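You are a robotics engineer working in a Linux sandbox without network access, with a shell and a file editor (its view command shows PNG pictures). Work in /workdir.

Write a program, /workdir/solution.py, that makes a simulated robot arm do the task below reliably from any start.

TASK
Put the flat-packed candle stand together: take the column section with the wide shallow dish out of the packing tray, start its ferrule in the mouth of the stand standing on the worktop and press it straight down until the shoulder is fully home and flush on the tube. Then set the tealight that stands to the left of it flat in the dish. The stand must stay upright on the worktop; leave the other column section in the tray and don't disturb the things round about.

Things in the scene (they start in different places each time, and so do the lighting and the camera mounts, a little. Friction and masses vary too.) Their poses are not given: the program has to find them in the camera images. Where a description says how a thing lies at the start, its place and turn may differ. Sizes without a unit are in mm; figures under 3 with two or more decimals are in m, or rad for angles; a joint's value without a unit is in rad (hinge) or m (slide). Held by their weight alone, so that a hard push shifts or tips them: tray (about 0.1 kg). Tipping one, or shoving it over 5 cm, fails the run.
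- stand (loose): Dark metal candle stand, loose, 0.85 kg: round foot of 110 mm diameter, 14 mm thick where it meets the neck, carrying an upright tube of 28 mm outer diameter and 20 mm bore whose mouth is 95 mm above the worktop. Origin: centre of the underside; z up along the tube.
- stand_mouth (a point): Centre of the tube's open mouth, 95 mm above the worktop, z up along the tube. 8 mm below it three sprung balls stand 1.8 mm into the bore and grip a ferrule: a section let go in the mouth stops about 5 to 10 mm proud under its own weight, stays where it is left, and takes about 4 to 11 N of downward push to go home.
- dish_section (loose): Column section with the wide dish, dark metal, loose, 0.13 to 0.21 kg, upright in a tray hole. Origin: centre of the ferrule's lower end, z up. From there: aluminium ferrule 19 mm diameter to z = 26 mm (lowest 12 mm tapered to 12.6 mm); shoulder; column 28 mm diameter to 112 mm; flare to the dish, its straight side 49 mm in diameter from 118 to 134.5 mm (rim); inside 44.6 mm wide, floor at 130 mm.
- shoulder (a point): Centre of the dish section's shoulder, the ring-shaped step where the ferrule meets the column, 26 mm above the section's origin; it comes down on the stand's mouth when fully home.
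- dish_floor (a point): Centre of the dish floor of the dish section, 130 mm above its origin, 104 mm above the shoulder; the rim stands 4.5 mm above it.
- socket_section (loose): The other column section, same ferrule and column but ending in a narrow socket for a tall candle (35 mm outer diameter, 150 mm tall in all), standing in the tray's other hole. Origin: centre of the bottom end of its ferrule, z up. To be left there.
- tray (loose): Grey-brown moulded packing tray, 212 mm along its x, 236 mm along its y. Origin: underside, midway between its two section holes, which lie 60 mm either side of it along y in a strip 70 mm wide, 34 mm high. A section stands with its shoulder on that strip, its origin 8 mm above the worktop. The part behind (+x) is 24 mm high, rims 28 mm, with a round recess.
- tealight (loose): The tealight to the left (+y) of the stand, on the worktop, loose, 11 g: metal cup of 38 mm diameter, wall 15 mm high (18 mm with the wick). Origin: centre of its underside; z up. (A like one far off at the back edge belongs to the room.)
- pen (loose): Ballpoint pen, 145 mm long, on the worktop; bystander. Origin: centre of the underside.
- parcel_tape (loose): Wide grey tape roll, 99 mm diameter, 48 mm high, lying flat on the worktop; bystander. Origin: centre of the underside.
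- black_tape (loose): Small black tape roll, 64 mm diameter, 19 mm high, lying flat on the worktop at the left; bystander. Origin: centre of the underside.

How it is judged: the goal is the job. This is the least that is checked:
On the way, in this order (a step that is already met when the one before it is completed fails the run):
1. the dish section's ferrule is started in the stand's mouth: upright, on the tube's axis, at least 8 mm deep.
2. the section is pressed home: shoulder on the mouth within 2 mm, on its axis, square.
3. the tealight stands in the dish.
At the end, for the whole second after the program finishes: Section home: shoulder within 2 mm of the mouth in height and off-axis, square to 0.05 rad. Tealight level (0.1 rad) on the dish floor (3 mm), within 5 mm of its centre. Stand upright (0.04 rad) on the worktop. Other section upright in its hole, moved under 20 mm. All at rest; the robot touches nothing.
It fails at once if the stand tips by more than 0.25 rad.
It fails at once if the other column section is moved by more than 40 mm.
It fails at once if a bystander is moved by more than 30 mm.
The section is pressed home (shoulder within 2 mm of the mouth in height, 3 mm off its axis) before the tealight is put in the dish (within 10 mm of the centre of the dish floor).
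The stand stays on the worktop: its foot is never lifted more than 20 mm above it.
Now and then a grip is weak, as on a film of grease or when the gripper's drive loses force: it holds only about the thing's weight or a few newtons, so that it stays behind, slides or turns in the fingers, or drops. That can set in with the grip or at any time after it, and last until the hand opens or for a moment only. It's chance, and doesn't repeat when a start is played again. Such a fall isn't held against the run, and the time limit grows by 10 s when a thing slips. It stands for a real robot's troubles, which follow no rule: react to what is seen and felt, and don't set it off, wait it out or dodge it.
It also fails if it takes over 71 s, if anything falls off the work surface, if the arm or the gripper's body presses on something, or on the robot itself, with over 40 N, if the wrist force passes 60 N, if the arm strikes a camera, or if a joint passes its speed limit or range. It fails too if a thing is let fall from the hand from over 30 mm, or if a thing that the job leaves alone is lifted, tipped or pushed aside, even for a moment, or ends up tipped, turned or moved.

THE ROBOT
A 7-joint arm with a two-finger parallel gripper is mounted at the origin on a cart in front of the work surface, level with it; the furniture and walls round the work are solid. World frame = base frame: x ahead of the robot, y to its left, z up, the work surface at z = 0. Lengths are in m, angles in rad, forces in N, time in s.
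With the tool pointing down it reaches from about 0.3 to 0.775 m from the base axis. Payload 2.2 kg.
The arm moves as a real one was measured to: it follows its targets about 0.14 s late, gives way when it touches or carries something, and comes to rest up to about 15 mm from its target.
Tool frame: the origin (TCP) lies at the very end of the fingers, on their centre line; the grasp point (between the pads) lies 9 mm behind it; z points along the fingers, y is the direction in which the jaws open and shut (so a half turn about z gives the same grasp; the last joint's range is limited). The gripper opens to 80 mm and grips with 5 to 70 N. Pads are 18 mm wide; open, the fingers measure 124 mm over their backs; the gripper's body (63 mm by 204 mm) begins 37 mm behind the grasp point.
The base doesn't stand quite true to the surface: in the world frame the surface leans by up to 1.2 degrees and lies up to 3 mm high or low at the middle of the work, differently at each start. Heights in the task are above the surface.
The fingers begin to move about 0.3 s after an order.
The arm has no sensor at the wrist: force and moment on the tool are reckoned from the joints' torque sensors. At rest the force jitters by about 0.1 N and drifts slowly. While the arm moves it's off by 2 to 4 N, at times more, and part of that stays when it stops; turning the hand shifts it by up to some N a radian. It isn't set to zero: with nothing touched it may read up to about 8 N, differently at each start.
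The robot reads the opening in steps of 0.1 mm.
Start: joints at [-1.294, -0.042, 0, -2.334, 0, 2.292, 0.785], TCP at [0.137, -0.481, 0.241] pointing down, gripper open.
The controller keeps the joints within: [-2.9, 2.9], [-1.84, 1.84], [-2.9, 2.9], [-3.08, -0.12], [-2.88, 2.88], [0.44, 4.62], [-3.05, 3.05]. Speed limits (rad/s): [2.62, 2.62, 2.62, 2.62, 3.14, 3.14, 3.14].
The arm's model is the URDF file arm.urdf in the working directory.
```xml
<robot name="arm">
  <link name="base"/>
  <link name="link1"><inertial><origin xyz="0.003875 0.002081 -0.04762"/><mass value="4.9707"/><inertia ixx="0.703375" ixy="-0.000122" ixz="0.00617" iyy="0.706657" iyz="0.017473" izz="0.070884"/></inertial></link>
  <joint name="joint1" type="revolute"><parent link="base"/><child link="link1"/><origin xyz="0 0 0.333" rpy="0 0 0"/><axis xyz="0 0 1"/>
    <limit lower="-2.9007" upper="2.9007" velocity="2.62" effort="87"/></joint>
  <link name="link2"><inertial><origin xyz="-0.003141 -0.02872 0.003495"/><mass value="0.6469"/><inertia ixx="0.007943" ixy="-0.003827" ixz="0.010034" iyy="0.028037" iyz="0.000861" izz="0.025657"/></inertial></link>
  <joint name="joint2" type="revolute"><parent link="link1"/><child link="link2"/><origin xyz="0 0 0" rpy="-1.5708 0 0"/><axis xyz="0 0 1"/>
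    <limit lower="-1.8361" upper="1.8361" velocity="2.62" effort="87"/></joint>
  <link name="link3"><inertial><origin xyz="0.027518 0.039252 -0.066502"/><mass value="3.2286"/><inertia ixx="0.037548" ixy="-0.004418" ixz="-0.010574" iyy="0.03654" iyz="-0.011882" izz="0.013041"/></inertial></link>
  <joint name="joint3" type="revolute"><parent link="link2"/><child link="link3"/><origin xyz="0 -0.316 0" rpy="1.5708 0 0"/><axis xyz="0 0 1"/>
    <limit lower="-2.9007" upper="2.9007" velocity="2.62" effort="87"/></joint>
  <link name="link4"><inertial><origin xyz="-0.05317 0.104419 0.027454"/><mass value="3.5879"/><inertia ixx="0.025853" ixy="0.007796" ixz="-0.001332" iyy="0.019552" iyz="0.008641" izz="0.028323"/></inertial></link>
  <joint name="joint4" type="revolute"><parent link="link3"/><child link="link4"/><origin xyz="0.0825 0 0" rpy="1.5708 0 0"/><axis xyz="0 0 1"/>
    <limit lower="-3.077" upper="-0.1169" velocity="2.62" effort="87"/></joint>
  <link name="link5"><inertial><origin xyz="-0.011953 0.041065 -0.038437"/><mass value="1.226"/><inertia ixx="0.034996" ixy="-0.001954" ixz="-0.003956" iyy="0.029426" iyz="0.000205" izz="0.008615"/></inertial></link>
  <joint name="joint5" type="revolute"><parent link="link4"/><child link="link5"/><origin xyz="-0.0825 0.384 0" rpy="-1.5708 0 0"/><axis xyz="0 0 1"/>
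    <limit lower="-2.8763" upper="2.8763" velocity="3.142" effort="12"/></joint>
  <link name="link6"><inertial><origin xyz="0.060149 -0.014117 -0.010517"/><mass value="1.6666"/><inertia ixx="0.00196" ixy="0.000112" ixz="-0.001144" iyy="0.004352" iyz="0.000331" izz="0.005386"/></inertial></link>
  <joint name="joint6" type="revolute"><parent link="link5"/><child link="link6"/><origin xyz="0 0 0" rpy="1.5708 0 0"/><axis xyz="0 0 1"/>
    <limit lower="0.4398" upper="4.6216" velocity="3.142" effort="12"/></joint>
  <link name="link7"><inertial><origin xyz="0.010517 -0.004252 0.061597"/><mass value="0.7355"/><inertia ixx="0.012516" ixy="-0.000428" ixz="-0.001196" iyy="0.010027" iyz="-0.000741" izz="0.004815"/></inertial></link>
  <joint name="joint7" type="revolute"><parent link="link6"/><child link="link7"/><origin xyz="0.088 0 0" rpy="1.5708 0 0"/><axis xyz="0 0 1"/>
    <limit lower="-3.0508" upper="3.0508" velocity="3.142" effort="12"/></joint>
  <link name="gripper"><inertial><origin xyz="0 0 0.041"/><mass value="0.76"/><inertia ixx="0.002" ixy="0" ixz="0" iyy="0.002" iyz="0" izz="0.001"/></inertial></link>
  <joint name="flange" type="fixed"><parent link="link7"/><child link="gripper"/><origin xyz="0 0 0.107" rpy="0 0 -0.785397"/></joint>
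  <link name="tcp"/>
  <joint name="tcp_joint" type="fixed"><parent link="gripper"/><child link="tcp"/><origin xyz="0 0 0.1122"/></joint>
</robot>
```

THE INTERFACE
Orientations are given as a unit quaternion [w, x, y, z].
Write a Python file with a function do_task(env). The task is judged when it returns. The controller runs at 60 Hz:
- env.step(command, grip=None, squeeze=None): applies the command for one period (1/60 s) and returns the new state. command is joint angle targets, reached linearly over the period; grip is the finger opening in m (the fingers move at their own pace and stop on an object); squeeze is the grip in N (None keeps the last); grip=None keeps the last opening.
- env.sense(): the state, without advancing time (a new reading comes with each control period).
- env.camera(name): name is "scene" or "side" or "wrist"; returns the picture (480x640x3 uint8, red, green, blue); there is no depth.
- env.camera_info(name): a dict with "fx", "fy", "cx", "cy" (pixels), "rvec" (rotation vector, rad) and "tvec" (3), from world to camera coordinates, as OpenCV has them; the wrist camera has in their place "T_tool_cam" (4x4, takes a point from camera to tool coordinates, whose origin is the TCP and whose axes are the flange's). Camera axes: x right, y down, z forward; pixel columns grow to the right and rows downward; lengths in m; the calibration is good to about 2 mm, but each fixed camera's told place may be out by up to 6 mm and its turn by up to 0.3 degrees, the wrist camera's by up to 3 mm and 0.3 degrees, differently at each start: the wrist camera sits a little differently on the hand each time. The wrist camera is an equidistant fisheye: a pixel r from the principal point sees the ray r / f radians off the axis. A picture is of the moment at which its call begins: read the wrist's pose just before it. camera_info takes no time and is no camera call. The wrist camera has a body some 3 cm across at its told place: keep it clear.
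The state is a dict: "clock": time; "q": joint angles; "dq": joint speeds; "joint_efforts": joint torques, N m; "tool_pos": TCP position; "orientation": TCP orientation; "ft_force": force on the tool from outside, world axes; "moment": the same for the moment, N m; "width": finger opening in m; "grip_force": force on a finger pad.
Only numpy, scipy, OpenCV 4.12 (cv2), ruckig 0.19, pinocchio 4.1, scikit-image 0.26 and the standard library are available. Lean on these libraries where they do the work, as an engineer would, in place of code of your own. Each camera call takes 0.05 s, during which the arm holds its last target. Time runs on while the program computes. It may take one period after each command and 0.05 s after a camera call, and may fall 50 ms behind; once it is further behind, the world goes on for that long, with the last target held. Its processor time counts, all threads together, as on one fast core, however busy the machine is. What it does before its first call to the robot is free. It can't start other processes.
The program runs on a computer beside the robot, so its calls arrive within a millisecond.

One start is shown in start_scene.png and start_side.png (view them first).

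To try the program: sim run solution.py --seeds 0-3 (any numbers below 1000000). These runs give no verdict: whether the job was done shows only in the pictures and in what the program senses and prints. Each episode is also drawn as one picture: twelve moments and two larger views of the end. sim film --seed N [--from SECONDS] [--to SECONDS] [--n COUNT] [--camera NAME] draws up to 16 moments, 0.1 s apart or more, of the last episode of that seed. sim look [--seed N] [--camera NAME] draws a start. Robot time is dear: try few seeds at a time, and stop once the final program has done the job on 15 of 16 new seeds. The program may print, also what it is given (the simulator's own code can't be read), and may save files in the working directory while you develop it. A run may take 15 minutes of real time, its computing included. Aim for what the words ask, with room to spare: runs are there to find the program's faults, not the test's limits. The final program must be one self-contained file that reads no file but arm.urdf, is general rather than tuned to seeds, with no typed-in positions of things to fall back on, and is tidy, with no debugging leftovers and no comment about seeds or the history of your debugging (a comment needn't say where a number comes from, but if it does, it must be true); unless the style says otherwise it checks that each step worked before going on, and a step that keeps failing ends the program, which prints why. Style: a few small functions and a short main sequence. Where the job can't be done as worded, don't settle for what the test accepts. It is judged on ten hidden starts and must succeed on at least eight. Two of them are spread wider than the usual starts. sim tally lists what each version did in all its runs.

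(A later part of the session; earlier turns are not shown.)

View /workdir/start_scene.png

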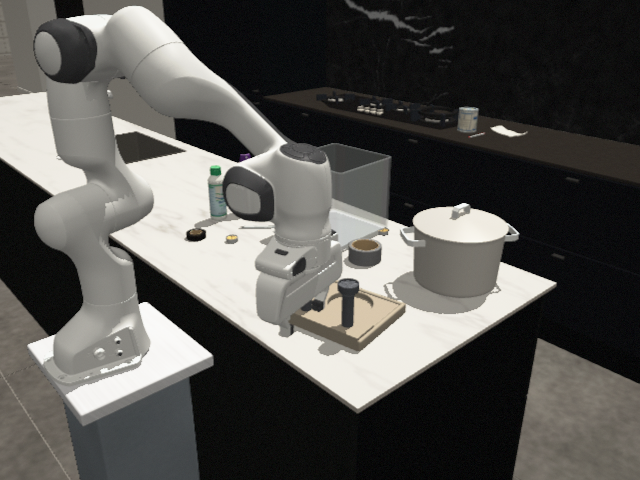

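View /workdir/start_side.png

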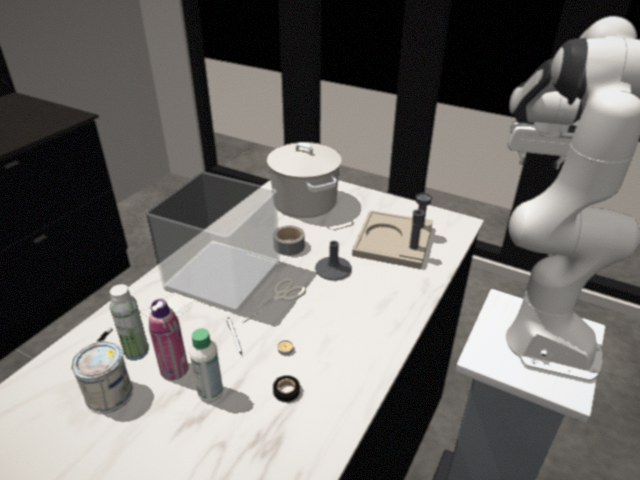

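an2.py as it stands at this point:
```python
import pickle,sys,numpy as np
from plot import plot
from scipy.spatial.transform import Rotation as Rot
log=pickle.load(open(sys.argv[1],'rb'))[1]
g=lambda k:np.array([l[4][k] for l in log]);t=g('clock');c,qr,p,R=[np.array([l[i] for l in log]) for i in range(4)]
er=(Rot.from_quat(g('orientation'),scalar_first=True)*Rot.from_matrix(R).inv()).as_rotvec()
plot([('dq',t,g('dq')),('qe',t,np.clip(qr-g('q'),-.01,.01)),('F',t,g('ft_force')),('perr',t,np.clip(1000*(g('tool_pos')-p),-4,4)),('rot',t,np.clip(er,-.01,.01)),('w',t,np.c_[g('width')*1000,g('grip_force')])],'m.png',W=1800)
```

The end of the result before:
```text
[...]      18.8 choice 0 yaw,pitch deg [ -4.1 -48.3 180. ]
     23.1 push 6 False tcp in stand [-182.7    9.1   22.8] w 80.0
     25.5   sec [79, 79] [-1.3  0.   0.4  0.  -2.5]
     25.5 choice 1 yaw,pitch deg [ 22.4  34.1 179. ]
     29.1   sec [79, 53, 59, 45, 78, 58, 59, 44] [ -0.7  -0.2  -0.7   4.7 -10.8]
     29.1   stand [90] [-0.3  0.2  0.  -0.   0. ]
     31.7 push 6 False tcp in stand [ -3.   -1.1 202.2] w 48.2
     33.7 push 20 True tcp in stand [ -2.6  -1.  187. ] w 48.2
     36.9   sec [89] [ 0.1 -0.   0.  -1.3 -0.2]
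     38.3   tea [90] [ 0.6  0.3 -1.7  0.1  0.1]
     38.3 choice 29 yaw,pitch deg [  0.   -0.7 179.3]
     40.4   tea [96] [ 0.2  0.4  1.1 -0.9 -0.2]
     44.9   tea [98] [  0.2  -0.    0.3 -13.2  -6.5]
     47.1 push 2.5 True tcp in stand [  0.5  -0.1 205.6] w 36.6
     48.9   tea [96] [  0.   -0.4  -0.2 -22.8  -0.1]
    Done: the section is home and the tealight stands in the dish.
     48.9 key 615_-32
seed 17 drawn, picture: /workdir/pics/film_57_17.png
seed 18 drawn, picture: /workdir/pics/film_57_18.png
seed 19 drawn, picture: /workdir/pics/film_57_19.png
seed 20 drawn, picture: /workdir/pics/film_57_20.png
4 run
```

```bash
cd /workdir; sim film --seed 18 --from 12 --to 40 --n 16 --camera side; sim film --seed 20 --from 12 --to 37 --n 16 --camera scene; python3 an2.py data/r_615_-32.pkl
```

```text
picture: /workdir/pics/part_0_18.png
picture: /workdir/pics/part_1_20.png
```

View /workdir/pics/part_0_18.png

View /workdir/pics/part_1_20.png

View /workdir/m.png

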